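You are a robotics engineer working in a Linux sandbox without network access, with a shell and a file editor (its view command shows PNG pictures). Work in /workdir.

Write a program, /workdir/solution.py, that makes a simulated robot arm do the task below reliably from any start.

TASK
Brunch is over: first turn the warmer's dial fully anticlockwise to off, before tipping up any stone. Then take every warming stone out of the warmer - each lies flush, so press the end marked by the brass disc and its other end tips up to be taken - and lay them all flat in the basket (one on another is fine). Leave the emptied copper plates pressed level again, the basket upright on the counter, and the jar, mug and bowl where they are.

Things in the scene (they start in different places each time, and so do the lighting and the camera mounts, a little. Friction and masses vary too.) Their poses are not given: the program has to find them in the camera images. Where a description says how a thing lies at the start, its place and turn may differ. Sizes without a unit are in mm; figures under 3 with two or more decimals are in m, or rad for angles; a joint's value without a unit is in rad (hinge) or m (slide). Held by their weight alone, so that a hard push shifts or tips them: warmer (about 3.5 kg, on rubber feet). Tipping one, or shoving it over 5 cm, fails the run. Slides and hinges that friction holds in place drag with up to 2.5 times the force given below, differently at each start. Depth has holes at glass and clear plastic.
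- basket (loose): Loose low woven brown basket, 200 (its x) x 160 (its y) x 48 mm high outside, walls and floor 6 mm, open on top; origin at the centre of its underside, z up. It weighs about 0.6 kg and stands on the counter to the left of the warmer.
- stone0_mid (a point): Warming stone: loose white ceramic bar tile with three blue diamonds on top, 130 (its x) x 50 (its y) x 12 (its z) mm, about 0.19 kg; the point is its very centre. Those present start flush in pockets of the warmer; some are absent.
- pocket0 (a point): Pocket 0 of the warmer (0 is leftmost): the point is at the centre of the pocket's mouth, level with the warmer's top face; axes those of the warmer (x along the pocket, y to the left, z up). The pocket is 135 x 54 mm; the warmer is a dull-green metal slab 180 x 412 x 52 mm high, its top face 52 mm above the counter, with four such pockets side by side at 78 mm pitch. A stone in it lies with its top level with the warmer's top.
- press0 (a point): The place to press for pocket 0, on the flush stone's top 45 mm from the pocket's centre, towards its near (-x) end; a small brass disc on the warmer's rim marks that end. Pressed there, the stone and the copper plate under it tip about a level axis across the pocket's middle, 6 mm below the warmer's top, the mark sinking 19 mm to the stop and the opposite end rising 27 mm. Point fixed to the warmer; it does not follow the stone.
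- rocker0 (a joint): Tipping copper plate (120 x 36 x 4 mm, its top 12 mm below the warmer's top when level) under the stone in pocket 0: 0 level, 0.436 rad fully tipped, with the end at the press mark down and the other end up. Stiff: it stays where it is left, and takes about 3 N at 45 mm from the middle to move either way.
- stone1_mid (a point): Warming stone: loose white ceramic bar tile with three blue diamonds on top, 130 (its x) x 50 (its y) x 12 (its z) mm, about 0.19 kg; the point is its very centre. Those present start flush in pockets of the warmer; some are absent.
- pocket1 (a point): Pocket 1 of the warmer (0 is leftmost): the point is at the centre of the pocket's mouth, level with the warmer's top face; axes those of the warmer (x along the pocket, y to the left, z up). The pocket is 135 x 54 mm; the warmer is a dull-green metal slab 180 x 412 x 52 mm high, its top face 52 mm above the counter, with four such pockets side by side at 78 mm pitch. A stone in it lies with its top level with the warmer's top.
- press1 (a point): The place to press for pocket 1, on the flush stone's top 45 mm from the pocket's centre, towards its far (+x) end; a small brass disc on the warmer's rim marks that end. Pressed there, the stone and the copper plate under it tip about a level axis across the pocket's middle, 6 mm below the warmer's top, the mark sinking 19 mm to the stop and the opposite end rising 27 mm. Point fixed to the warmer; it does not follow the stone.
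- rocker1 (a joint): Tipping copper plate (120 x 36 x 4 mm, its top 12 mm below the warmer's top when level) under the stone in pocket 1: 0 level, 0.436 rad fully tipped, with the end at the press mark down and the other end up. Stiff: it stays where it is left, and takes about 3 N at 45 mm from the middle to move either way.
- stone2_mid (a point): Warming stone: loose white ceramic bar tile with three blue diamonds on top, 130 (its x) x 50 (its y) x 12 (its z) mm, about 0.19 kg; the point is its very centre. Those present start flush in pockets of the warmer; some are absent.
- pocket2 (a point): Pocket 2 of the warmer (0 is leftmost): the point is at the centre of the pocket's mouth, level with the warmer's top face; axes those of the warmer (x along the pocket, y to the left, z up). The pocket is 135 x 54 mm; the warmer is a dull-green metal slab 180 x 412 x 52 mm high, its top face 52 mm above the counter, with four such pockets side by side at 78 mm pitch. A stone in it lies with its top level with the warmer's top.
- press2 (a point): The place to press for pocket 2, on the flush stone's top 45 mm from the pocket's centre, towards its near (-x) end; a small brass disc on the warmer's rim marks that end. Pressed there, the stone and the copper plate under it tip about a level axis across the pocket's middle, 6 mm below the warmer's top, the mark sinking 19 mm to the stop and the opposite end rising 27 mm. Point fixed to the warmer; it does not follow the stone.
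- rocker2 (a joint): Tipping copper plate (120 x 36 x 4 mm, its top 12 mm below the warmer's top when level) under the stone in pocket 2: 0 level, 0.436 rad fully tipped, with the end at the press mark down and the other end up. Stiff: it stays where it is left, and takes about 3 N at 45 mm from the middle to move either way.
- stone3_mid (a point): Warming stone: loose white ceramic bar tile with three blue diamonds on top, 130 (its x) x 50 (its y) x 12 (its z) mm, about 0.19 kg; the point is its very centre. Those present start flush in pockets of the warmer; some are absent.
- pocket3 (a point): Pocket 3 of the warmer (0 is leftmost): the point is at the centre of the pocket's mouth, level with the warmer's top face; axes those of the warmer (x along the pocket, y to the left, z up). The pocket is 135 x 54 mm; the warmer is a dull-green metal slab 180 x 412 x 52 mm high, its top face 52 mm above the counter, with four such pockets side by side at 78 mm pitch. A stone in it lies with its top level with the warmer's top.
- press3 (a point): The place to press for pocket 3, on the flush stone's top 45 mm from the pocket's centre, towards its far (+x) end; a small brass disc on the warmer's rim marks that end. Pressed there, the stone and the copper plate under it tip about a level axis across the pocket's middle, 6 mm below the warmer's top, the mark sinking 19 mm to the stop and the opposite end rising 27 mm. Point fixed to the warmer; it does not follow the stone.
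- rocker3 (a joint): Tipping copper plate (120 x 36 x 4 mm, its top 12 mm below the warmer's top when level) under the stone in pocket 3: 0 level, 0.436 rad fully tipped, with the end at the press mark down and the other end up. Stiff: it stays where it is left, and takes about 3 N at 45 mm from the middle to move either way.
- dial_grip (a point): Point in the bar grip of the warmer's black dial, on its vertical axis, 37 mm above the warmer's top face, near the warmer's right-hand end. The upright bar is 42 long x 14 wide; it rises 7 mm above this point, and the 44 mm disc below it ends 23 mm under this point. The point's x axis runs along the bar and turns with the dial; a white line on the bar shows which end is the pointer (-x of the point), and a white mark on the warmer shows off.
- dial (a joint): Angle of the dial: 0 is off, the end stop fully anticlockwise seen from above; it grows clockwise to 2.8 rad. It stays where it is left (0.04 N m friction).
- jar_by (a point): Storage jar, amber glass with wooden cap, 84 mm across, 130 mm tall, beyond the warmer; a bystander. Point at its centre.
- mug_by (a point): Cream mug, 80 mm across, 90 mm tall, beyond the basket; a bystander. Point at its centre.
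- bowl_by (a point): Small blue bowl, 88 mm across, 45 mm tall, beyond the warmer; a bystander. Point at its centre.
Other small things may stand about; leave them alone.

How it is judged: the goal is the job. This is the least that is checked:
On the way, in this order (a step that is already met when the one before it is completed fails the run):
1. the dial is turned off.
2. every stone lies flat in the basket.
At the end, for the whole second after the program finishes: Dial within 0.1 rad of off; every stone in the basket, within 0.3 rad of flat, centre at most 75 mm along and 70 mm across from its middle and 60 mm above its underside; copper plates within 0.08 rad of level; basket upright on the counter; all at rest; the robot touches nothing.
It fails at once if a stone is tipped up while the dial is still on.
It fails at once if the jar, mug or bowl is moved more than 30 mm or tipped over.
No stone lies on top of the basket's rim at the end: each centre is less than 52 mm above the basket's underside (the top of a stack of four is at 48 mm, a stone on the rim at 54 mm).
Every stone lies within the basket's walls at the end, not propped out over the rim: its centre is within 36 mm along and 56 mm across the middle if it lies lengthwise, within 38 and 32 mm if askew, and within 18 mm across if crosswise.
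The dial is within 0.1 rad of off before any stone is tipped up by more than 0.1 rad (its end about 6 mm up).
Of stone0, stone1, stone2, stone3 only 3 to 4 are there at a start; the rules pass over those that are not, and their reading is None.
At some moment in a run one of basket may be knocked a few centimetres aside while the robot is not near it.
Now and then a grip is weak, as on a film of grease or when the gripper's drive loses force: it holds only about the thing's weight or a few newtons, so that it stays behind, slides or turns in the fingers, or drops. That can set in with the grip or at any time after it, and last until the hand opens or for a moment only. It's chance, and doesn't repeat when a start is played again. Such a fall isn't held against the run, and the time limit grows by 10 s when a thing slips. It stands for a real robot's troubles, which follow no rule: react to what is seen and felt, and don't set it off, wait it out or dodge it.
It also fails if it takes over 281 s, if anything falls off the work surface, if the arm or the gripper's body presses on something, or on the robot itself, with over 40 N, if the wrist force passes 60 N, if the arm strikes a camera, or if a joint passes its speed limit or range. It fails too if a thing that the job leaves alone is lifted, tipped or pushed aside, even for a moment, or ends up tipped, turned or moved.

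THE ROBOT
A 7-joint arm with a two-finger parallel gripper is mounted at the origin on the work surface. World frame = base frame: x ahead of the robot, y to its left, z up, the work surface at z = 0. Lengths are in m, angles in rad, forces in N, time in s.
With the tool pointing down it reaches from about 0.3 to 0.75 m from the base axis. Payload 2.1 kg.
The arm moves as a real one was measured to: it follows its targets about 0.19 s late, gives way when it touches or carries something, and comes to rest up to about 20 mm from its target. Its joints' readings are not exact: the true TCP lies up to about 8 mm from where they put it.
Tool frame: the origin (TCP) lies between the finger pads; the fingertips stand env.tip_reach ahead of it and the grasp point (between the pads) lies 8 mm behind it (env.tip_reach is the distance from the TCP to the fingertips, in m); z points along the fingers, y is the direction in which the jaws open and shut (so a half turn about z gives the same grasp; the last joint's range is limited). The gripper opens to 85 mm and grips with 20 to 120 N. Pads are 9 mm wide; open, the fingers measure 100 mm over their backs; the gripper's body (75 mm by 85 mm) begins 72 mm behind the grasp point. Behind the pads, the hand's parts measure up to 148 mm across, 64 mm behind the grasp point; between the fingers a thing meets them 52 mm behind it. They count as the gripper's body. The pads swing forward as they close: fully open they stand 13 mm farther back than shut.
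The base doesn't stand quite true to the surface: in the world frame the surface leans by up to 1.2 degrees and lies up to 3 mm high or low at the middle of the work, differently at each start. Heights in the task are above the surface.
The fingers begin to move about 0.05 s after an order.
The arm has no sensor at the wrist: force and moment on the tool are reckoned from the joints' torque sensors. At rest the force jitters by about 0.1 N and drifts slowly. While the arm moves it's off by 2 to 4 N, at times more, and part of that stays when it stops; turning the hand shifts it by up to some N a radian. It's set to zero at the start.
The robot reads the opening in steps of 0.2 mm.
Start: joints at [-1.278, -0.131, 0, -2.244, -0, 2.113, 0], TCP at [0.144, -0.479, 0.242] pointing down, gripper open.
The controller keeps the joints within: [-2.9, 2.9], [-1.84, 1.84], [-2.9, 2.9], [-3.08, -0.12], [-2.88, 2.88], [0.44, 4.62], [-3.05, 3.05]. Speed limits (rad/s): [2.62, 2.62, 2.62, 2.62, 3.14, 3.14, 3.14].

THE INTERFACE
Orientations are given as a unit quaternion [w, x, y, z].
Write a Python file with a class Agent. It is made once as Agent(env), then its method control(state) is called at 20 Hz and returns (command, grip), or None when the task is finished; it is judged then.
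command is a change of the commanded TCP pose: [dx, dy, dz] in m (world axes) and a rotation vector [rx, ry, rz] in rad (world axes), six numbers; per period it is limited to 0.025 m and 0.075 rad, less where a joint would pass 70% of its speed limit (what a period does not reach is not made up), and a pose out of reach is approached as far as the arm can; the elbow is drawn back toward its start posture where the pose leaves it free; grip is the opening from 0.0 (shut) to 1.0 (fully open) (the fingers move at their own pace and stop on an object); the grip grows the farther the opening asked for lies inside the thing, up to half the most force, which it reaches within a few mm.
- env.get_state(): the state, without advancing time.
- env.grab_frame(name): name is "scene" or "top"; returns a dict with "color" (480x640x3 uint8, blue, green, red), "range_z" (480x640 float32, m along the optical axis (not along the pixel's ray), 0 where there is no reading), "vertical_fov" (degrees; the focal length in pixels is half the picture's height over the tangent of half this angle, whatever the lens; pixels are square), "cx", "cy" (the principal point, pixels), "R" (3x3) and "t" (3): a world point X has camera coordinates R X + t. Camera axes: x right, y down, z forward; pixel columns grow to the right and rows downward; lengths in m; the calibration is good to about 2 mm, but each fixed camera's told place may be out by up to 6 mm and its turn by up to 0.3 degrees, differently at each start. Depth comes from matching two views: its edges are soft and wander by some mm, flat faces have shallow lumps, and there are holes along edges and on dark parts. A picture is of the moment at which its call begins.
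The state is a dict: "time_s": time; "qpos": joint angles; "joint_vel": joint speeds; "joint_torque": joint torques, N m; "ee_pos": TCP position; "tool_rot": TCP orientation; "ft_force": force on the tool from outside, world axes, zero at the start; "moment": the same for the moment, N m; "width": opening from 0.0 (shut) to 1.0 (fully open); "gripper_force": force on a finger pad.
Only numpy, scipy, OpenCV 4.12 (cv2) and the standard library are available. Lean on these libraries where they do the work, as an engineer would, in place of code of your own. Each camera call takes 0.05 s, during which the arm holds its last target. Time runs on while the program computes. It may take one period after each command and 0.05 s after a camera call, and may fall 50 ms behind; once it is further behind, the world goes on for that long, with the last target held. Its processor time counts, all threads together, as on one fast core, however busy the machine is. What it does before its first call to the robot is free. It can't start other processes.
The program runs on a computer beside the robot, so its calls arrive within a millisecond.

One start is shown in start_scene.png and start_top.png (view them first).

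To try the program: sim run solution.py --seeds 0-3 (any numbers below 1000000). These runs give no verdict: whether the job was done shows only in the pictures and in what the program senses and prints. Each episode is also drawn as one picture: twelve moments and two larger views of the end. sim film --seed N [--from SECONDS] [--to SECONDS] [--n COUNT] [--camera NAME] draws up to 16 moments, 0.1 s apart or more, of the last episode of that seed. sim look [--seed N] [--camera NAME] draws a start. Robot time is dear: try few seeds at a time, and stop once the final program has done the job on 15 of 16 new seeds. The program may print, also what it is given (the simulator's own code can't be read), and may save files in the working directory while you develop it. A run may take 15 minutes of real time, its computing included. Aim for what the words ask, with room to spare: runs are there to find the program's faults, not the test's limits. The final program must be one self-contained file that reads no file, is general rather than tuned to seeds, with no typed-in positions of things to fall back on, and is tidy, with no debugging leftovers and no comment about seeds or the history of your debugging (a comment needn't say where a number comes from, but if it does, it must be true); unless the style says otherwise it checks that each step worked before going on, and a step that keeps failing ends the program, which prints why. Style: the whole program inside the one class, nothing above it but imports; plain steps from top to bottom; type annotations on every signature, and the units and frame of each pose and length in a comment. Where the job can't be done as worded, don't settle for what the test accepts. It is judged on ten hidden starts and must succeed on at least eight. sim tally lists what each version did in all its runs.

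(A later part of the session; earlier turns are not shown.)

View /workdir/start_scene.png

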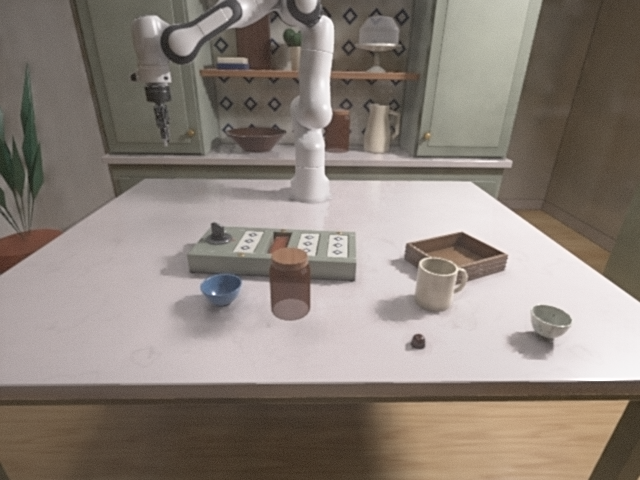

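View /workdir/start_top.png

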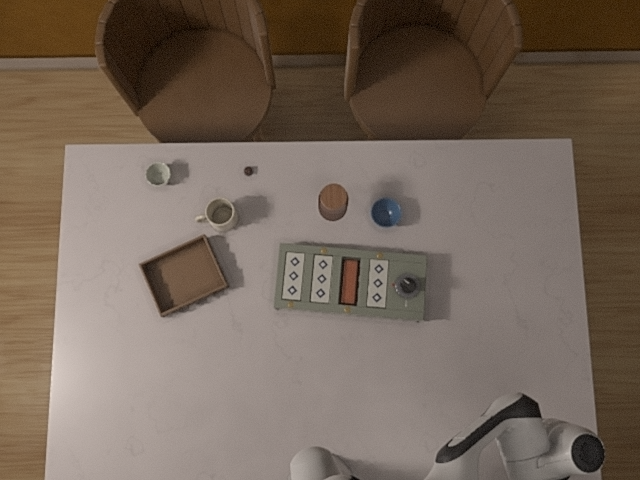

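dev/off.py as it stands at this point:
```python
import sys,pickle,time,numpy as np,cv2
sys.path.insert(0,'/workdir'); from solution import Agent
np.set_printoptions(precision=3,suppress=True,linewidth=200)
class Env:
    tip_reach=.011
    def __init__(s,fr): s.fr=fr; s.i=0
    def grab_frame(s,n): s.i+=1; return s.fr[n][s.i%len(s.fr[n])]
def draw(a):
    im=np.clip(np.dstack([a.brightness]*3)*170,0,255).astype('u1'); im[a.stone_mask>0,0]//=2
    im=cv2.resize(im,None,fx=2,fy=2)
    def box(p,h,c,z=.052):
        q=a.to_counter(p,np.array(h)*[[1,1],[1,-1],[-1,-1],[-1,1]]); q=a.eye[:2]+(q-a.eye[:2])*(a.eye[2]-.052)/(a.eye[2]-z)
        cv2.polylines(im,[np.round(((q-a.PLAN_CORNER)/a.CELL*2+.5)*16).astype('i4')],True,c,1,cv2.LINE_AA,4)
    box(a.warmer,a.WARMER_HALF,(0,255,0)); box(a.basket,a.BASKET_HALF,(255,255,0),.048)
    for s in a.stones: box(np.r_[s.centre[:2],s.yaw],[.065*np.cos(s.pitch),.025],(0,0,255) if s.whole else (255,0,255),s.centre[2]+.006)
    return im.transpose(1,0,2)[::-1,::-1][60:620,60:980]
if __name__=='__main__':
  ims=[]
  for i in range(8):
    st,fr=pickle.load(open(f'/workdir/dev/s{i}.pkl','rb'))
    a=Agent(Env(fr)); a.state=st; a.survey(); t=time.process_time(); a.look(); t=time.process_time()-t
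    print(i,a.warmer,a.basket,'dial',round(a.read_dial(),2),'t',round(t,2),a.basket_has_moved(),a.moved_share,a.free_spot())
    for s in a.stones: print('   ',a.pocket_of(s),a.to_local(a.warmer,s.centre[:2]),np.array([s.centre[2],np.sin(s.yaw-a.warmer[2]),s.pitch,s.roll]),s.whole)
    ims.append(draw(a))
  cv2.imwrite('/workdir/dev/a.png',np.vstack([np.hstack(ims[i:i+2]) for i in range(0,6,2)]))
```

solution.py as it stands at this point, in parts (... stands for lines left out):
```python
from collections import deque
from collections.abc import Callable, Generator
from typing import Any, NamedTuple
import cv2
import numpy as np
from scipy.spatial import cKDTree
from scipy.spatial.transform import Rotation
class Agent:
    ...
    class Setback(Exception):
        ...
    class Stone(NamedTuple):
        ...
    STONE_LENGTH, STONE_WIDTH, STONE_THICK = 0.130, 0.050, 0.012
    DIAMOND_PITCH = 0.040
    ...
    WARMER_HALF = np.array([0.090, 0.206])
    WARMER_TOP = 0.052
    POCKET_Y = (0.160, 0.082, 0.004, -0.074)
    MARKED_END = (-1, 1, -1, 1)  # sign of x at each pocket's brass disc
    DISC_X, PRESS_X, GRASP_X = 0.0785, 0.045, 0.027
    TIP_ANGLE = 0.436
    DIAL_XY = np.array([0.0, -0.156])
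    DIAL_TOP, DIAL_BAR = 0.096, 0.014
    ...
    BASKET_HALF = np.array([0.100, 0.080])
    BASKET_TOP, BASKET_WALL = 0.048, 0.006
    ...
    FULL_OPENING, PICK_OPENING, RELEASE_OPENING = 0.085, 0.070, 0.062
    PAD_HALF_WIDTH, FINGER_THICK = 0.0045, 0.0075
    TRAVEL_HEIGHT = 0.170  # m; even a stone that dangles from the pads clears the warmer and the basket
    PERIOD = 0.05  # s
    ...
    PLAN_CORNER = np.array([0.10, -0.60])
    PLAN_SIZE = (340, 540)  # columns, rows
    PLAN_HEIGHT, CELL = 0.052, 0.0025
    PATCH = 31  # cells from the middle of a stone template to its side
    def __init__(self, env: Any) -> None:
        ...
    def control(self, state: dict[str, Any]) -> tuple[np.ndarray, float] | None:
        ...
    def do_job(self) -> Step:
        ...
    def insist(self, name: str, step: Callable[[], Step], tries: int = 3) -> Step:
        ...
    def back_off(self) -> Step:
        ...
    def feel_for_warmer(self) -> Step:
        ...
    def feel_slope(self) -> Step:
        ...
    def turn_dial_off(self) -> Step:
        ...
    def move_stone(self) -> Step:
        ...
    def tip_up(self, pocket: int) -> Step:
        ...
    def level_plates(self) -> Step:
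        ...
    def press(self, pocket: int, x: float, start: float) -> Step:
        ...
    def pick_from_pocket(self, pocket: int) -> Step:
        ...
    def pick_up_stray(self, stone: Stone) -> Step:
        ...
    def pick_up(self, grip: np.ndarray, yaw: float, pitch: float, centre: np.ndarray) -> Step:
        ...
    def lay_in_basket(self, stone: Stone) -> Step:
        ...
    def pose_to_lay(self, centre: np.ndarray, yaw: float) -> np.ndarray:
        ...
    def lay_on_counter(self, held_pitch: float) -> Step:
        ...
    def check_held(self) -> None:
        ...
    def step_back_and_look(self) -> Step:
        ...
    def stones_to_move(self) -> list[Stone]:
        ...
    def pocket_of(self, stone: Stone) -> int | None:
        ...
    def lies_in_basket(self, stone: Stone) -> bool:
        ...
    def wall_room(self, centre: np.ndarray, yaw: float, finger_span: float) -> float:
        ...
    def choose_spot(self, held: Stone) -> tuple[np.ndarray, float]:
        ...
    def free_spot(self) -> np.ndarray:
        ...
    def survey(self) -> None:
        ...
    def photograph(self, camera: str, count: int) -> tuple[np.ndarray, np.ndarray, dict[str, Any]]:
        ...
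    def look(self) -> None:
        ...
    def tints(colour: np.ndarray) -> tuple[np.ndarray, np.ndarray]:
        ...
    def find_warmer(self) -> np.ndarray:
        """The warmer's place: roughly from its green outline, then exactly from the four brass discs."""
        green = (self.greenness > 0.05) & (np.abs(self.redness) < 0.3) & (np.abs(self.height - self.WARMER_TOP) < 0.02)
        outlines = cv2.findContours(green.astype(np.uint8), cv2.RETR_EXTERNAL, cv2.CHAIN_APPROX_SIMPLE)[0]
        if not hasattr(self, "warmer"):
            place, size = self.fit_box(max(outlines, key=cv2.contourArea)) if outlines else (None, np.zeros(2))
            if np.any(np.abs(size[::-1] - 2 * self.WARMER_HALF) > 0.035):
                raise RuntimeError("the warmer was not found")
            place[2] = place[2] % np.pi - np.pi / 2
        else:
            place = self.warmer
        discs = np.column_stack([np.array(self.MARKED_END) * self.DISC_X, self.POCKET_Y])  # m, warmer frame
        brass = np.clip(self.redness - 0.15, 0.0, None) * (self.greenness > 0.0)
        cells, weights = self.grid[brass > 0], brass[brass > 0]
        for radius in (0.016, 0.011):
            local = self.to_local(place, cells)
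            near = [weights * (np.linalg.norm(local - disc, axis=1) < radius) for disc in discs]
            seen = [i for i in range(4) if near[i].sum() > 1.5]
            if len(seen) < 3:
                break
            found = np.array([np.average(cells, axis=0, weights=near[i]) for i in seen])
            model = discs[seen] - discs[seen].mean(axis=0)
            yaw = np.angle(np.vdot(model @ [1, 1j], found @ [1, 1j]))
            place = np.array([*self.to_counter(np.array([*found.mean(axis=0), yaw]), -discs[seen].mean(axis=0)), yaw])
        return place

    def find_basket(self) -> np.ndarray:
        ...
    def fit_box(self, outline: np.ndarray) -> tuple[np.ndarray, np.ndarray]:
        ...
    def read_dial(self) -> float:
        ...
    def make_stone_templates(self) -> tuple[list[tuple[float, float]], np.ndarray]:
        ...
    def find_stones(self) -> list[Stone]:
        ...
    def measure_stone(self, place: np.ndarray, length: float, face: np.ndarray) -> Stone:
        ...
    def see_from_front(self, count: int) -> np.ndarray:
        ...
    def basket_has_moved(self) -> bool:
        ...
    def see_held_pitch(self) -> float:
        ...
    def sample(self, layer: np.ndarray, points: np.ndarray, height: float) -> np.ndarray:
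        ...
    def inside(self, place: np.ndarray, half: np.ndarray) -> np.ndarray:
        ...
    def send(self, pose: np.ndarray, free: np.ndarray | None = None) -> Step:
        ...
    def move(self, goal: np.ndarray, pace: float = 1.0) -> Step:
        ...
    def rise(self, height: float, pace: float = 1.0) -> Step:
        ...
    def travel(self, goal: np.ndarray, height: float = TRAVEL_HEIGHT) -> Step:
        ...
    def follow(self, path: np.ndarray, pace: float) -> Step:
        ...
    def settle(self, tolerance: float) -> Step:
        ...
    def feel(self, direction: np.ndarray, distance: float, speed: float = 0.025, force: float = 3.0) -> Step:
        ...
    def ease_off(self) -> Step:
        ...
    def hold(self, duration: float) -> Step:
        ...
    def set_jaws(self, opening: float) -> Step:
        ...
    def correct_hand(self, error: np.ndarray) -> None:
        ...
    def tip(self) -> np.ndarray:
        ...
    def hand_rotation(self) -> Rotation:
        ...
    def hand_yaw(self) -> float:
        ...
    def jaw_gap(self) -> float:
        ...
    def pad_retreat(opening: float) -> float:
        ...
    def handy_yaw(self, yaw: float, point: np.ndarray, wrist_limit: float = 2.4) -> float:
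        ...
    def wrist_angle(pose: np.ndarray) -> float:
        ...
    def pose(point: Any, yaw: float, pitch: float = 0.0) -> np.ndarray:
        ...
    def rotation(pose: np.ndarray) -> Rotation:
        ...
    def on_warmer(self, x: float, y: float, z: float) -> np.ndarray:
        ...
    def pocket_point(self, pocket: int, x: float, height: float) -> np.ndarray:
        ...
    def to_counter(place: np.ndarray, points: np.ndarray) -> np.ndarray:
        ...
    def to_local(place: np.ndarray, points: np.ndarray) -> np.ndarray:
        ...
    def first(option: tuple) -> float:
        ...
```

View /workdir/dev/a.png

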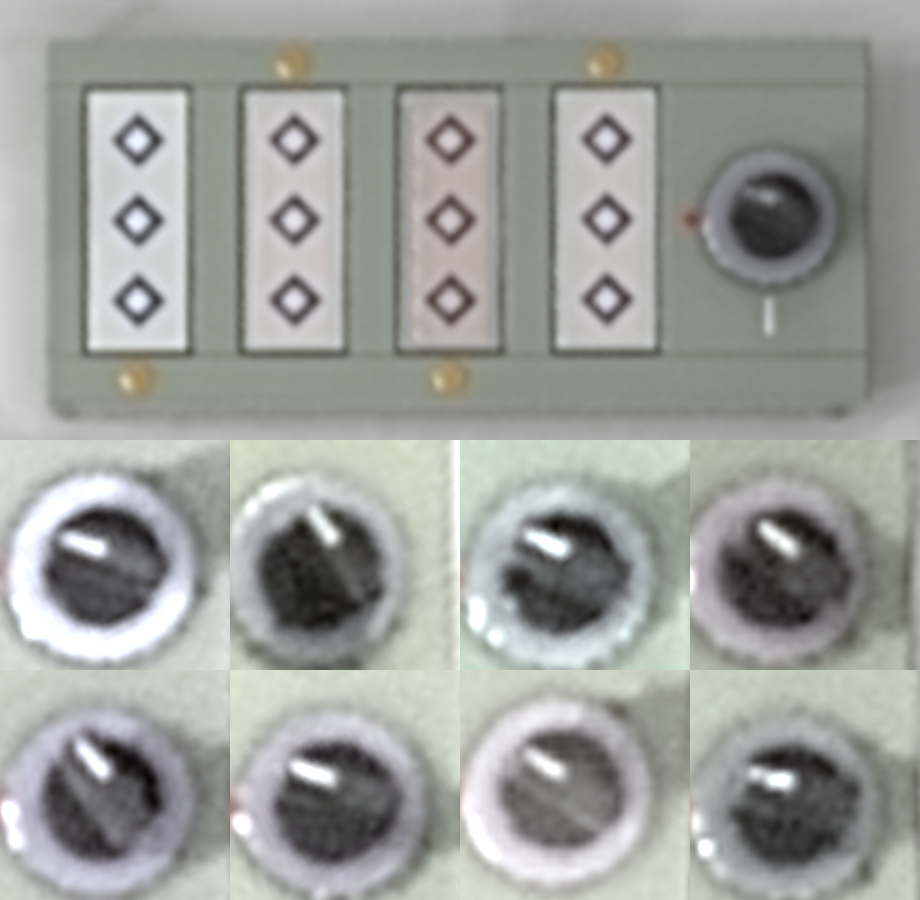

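```bash
cd /workdir; python3 - <<'E'
import re
s=open('solution.py').read()
s=s.replace('''        green = (self.greenness > 0.05) & (np.abs(self.redness) < 0.3) & (np.abs(self.height - self.WARMER_TOP) < 0.02)
        outlines = cv2.findContours(green.astype(np.uint8), cv2.RETR_EXTERNAL, cv2.CHAIN_APPROX_SIMPLE)[0]
        if not hasattr(self, "warmer"):
''','''        if not hasattr(self, "warmer"):
            slab = ((self.height > 0.026) & (self.height < 0.110)).astype(np.uint8)
            slab = cv2.morphologyEx(slab, cv2.MORPH_OPEN, cv2.getStructuringElement(cv2.MORPH_ELLIPSE, (7, 7)))
            green = cv2.morphologyEx((self.greenness > 0.04).astype(np.uint8), cv2.MORPH_CLOSE, np.ones((11, 11)))
            green &= slab & (self.redness > -0.3)
            outlines = cv2.findContours(green, cv2.RETR_EXTERNAL, cv2.CHAIN_APPROX_SIMPLE)[0]
''')
open('solution.py','w').write(s)
s=open('dev/off.py').read()
s=s.replace("    ims.append(draw(a))","""    ims.append(draw(a))
    for nm,m in (('green',a.inside(np.r_[a.on_warmer(0,.121,0)[:2],a.warmer[2]],np.array([.06,.004]))),('stone',a.inside(np.r_[a.stones[0].centre[:2],a.stones[0].yaw],np.array([.058,.018]))),('bask',a.inside(a.basket,a.BASKET_HALF-.003)),('disc',a.inside(np.r_[a.on_warmer(-.0785,.16,0)[:2],0],np.array([.003,.003])))):
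        print('      ',nm,np.percentile(a.redness[m],[1,50,99]),np.percentile(a.greenness[m],[1,50,99]))""")
open('dev/off.py','w').write(s)
E
OMP_NUM_THREADS=1 OPENBLAS_NUM_THREADS=1 python3 dev/off.py
```

View /workdir/dev/a.png

```text
Traceback (most recent call last):
  File "/workdir/dev/off.py", line 21, in <module>
    a=Agent(Env(fr)); a.state=st; a.survey(); t=time.process_time(); a.look(); t=time.process_time()-t
                                  ~~~~~~~~^^
  File "/workdir/solution.py", line 422, in survey
    self.look()
    ~~~~~~~~~^^
  File "/workdir/solution.py", line 461, in look
    self.warmer = self.find_warmer()
                  ~~~~~~~~~~~~~~~~^^
  File "/workdir/solution.py", line 481, in find_warmer
    raise RuntimeError("the warmer was not found")
RuntimeError: the warmer was not found
```

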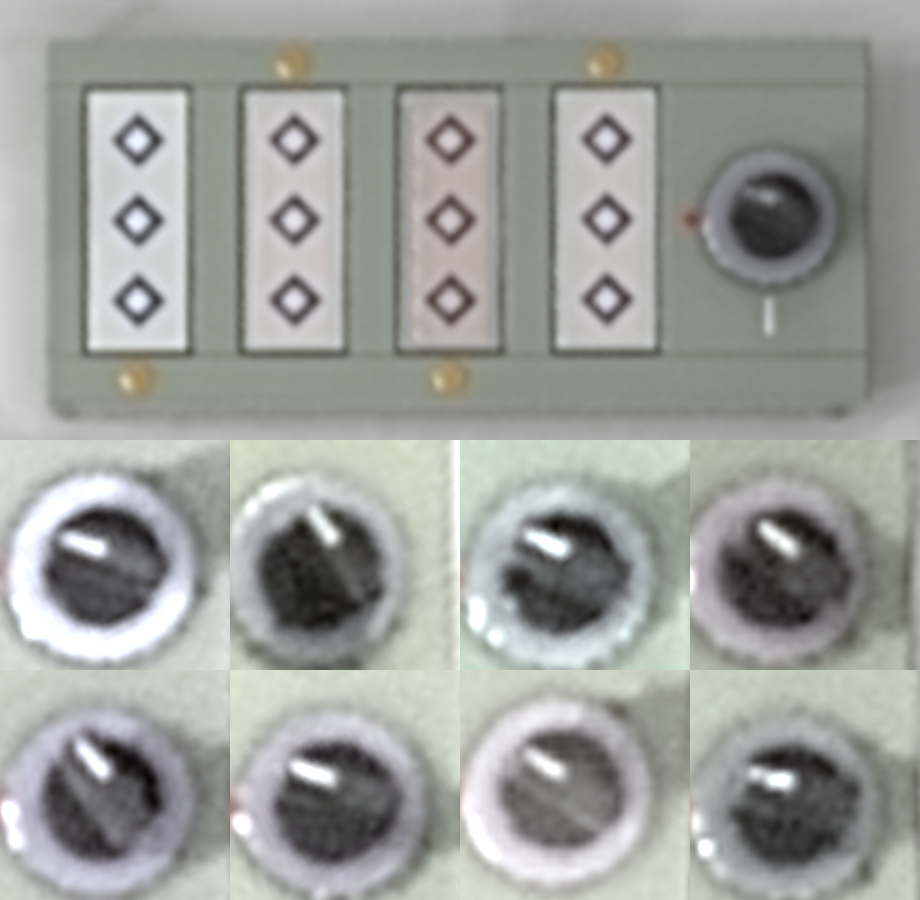

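```bash
cd /workdir/dev; cat > t.py <<'E'
from off import *
st,fr=pickle.load(open(f'/workdir/dev/s0.pkl','rb'))
a=Agent(Env(fr)); a.state=st
try: a.survey()
except Exception as e: print(e)
print(a.eye,a.level.as_rotvec(),a.counter_origin)
cv2.imwrite('a.png',np.clip(np.hstack([a.height*2500,a.brightness*200,a.redness*255+76,a.greenness*765+128]),0,255).astype('u1'))
E
python3 t.py
```

View /workdir/dev/a.png

```text
the warmer was not found
[0.29  0.024 1.79 ] [0.014 0.001 0.   ] [0.    0.    0.001]
```

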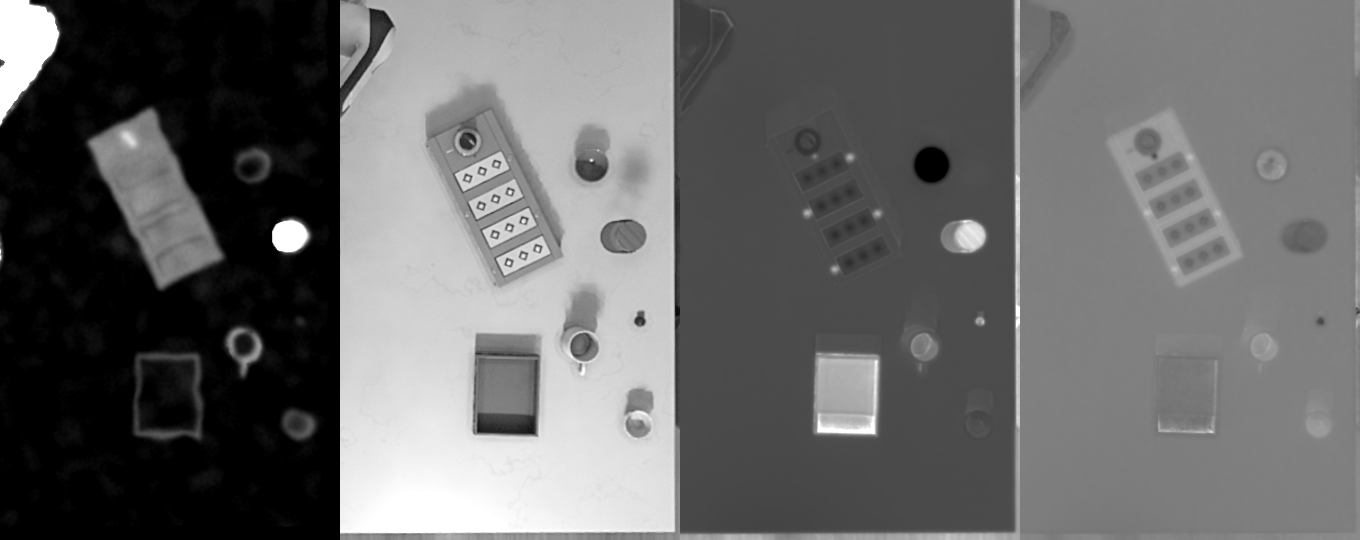

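```bash
cd /workdir/dev; cat >> t.py <<'E'
self=a
slab = ((self.height > 0.026) & (self.height < 0.110)).astype(np.uint8)
green = cv2.morphologyEx((self.greenness > 0.04).astype(np.uint8), cv2.MORPH_CLOSE, np.ones((11, 11)))
for m in(slab,green,slab&green):
  o=cv2.findContours(m, cv2.RETR_EXTERNAL, cv2.CHAIN_APPROX_SIMPLE)[0]
  print(a.fit_box(max(o,key=cv2.contourArea)))
E
python3 t.py; wc -l ../solution.py; grep -n "WARMER_HALF" ../solution.py
```

```text
the warmer was not found
[0.29  0.024 1.79 ] [0.014 0.001 0.   ] [0.    0.    0.001]
(array([ 0.486, -0.104,  1.122]), array([0.419, 0.19 ]))
(array([ 0.471, -0.015,  1.114]), array([0.248, 0.07 ]))
(array([ 0.471, -0.015,  1.121]), array([0.248, 0.07 ]))
820 ../solution.py
39:    WARMER_HALF = np.array([0.090, 0.206])
122:        near, right = -self.WARMER_HALF + [-self.PAD_HALF_WIDTH, -self.FINGER_THICK]  # m, warmer frame, at contact
423:        known = self.inside(self.warmer, self.WARMER_HALF + 0.015) | self.inside(self.basket, self.BASKET_HALF + 0.02)
480:            if np.any(np.abs(size[::-1] - 2 * self.WARMER_HALF) > 0.035):
502:        brown = (self.redness > 0.28) & (np.abs(self.height - 0.025) < 0.045) & ~self.inside(self.warmer, self.WARMER_HALF)
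```

```bash
cd /workdir; python3 - <<'E'
s=open('solution.py').read()
a=s.index('            slab = ((self.height > 0.026)'); b=s.index('            place, size = self.fit_box(max(')
s=s[:a]+'''            slab = ((self.height > 0.034) & (self.height < 0.110) & (np.abs(self.redness) < 0.25)).astype(np.uint8)
            slab = cv2.morphologyEx(slab, cv2.MORPH_OPEN, np.ones((5, 5)))
            outlines = cv2.findContours(slab, cv2.RETR_EXTERNAL, cv2.CHAIN_APPROX_SIMPLE)[0]
'''+s[b:]
open('solution.py','w').write(s)
E
OMP_NUM_THREADS=1 OPENBLAS_NUM_THREADS=1 python3 dev/off.py
```

```text
0 [ 0.486 -0.107 -0.455] [0.517 0.388 1.604] dial 1.86 t 10.11 False 0.00749063670411985 [0.315 0.13  0.   ]
    2 [-0.001  0.004] [ 0.048 -0.     0.078  0.104] True
    0 [0.001 0.161] [ 0.045 -0.001 -0.011 -0.056] True
    1 [0.    0.082] [ 0.045 -0.001 -0.025 -0.06 ] True
    3 [ 0.001 -0.073] [ 0.044 -0.001  0.014  0.043] True
    None [ 0.066 -0.147] [0.043 1.    0.05  0.114] True
    None [-0.063 -0.146] [0.046 0.997 0.017 0.067] True
       green [-0.005 -0.001  0.002] [0.036 0.04  0.043]
       stone [-0.11  -0.051 -0.027] [-0.031 -0.009 -0.   ]
       bask [0.217 0.39  0.924] [-0.018 -0.01   0.057]
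       disc [0.313 0.348 0.381] [0.069 0.074 0.08 ]
1 [ 0.598 -0.142  0.267] [0.52  0.411 1.544] dial 2.54 t 2.04 False 0.01560758082497213 [ 0.233 -0.25   0.   ]
    0 [-0.     0.161] [ 0.045  0.013  0.01  -0.087] True
    2 [0.001 0.005] [ 0.047  0.    -0.08  -0.139] True
    1 [0.002 0.082] [ 0.046  0.01  -0.016 -0.081] True
    3 [-0.    -0.075] [0.046 0.013 0.003 0.063] True
       green [0.048 0.052 0.056] [0.057 0.061 0.063]
       stone [-0.056  0.001  0.023] [-0.017  0.004  0.013]
       bask [0.229 0.483 1.127] [-0.004  0.016  0.108]
       disc [0.369 0.421 0.466] [0.066 0.077 0.082]
2 [ 0.54  -0.202 -0.556] [0.35  0.394 0.091] dial 1.94 t 2.09 False 0.022604951560818085 [ 0.243 -0.25   0.   ]
    1 [-0.     0.082] [ 0.045  0.002  0.016 -0.087] True
    0 [0.    0.162] [0.043 0.001 0.032 0.006] True
    3 [-0.    -0.074] [ 0.043  0.008  0.06  -0.041] True
    2 [-0.     0.006] [0.047 0.004 0.048 0.047] True
       green [-0.005  0.001  0.006] [0.07  0.076 0.079]
       stone [-0.128 -0.078 -0.057] [-0.02   0.01   0.019]
       bask [0.234 0.385 0.879] [0.008 0.026 0.075]
       disc [0.35  0.384 0.426] [0.098 0.106 0.113]
3 [ 0.512 -0.232  0.032] [0.379 0.46  1.786] dial 2.22 t 1.89 False 0.03810623556581986 [ 0.28 -0.2   0.  ]
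    0 [-0.001  0.16 ] [ 0.045  0.002 -0.013  0.084] True
    2 [0.001 0.005] [ 0.046 -0.004 -0.048 -0.037] True
    3 [ 0.001 -0.073] [ 0.047  0.002 -0.007 -0.051] True
       green [0.048 0.056 0.062] [0.054 0.061 0.064]
       stone [-0.048  0.018  0.044] [-0.027  0.001  0.011]
       bask [0.244 0.408 1.065] [-0.004  0.006  0.074]
       disc [0.39  0.422 0.45 ] [0.088 0.094 0.097]
4 [ 0.57  -0.038 -0.176] [0.447 0.337 2.722] dial 2.4 t 8.42 True 0.09933774834437085 [ 0.233 -0.25   0.   ]
    None [-0.034  0.196] [ 0.04  -0.039  0.027  0.607] True
    2 [-0.002  0.005] [ 0.047 -0.002  0.072  0.08 ] True
    None [-0.037  0.083] [ 0.046  0.002 -0.07   0.016] True
    3 [ 0.    -0.073] [ 0.045 -0.002 -0.01  -0.087] True
    None [0.071 0.153] [0.038 0.999 0.016 0.385] True
    None [-0.036  0.144] [ 0.047  0.407  0.098 -0.079] True
       green [0.009 0.014 0.02 ] [0.036 0.041 0.044]
       stone [-0.052  0.01   0.039] [-0.017  0.027  0.044]
       bask [0.224 0.415 1.072] [-0.014 -0.007  0.083]
       disc [0.288 0.362 0.43 ] [0.061 0.077 0.088]
5 [ 0.558 -0.147 -0.564] [0.571 0.227 1.678] dial 1.82 t 1.95 False 0.01388050694025347 [ 0.233 -0.25   0.   ]
    3 [-0.001 -0.075] [ 0.044 -0.003  0.041 -0.073] True
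    1 [-0.001  0.085] [ 0.044 -0.007  0.038  0.083] True
    0 [-0.     0.159] [ 0.043 -0.004 -0.014 -0.025] True
       green [0.028 0.032 0.035] [0.053 0.057 0.06 ]
       stone [-0.088 -0.034 -0.013] [-0.027 -0.004  0.005]
       bask [0.258 0.432 0.917] [-0.002  0.01   0.071]
       disc [0.363 0.434 0.474] [0.088 0.106 0.116]
6 [ 0.479 -0.069  0.015] [0.353 0.359 2.09 ] dial 2.12 t 2.7 True nan [0.2   0.543 0.   ]
    1 [-0.     0.082] [0.047 0.02  0.001 0.147] True
    2 [-0.001  0.004] [0.046 0.023 0.054 0.099] True
    0 [0.001 0.162] [ 0.045  0.02   0.004 -0.006] True
       green [0.037 0.041 0.046] [0.044 0.049 0.051]
       stone [-0.051 -0.001  0.02 ] [-0.035 -0.012 -0.004]
       bask [0.242 0.404 0.772] [-0.008  0.004  0.033]
       disc [0.301 0.334 0.36 ] [0.065 0.073 0.076]
7 [ 0.638 -0.11  -0.034] [0.338 0.289 1.853] dial 1.74 t 1.51 False 0.043010752688172046 [ 0.243 -0.25   0.   ]
    0 [-0.001  0.16 ] [ 0.047  0.001  0.006 -0.011] True
    1 [-0.001  0.083] [ 0.048  0.001 -0.017 -0.124] True
    3 [ 0.002 -0.072] [ 0.045  0.    -0.011  0.034] True
       green [0.027 0.029 0.032] [0.057 0.06  0.062]
       stone [-0.083 -0.019  0.003] [-0.011  0.016  0.025]
       bask [0.248 0.418 0.878] [-0.004  0.009  0.053]
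       disc [0.322 0.413 0.46 ] [0.086 0.108 0.117]
numpy/_core/fromnumeric.py:3860: RuntimeWarning: Mean of empty slice.
  return _methods._mean(a, axis=axis, dtype=dtype,
numpy/_core/_methods.py:144: RuntimeWarning: invalid value encountered in scalar divide
  ret = ret.dtype.type(ret / rcount)
```

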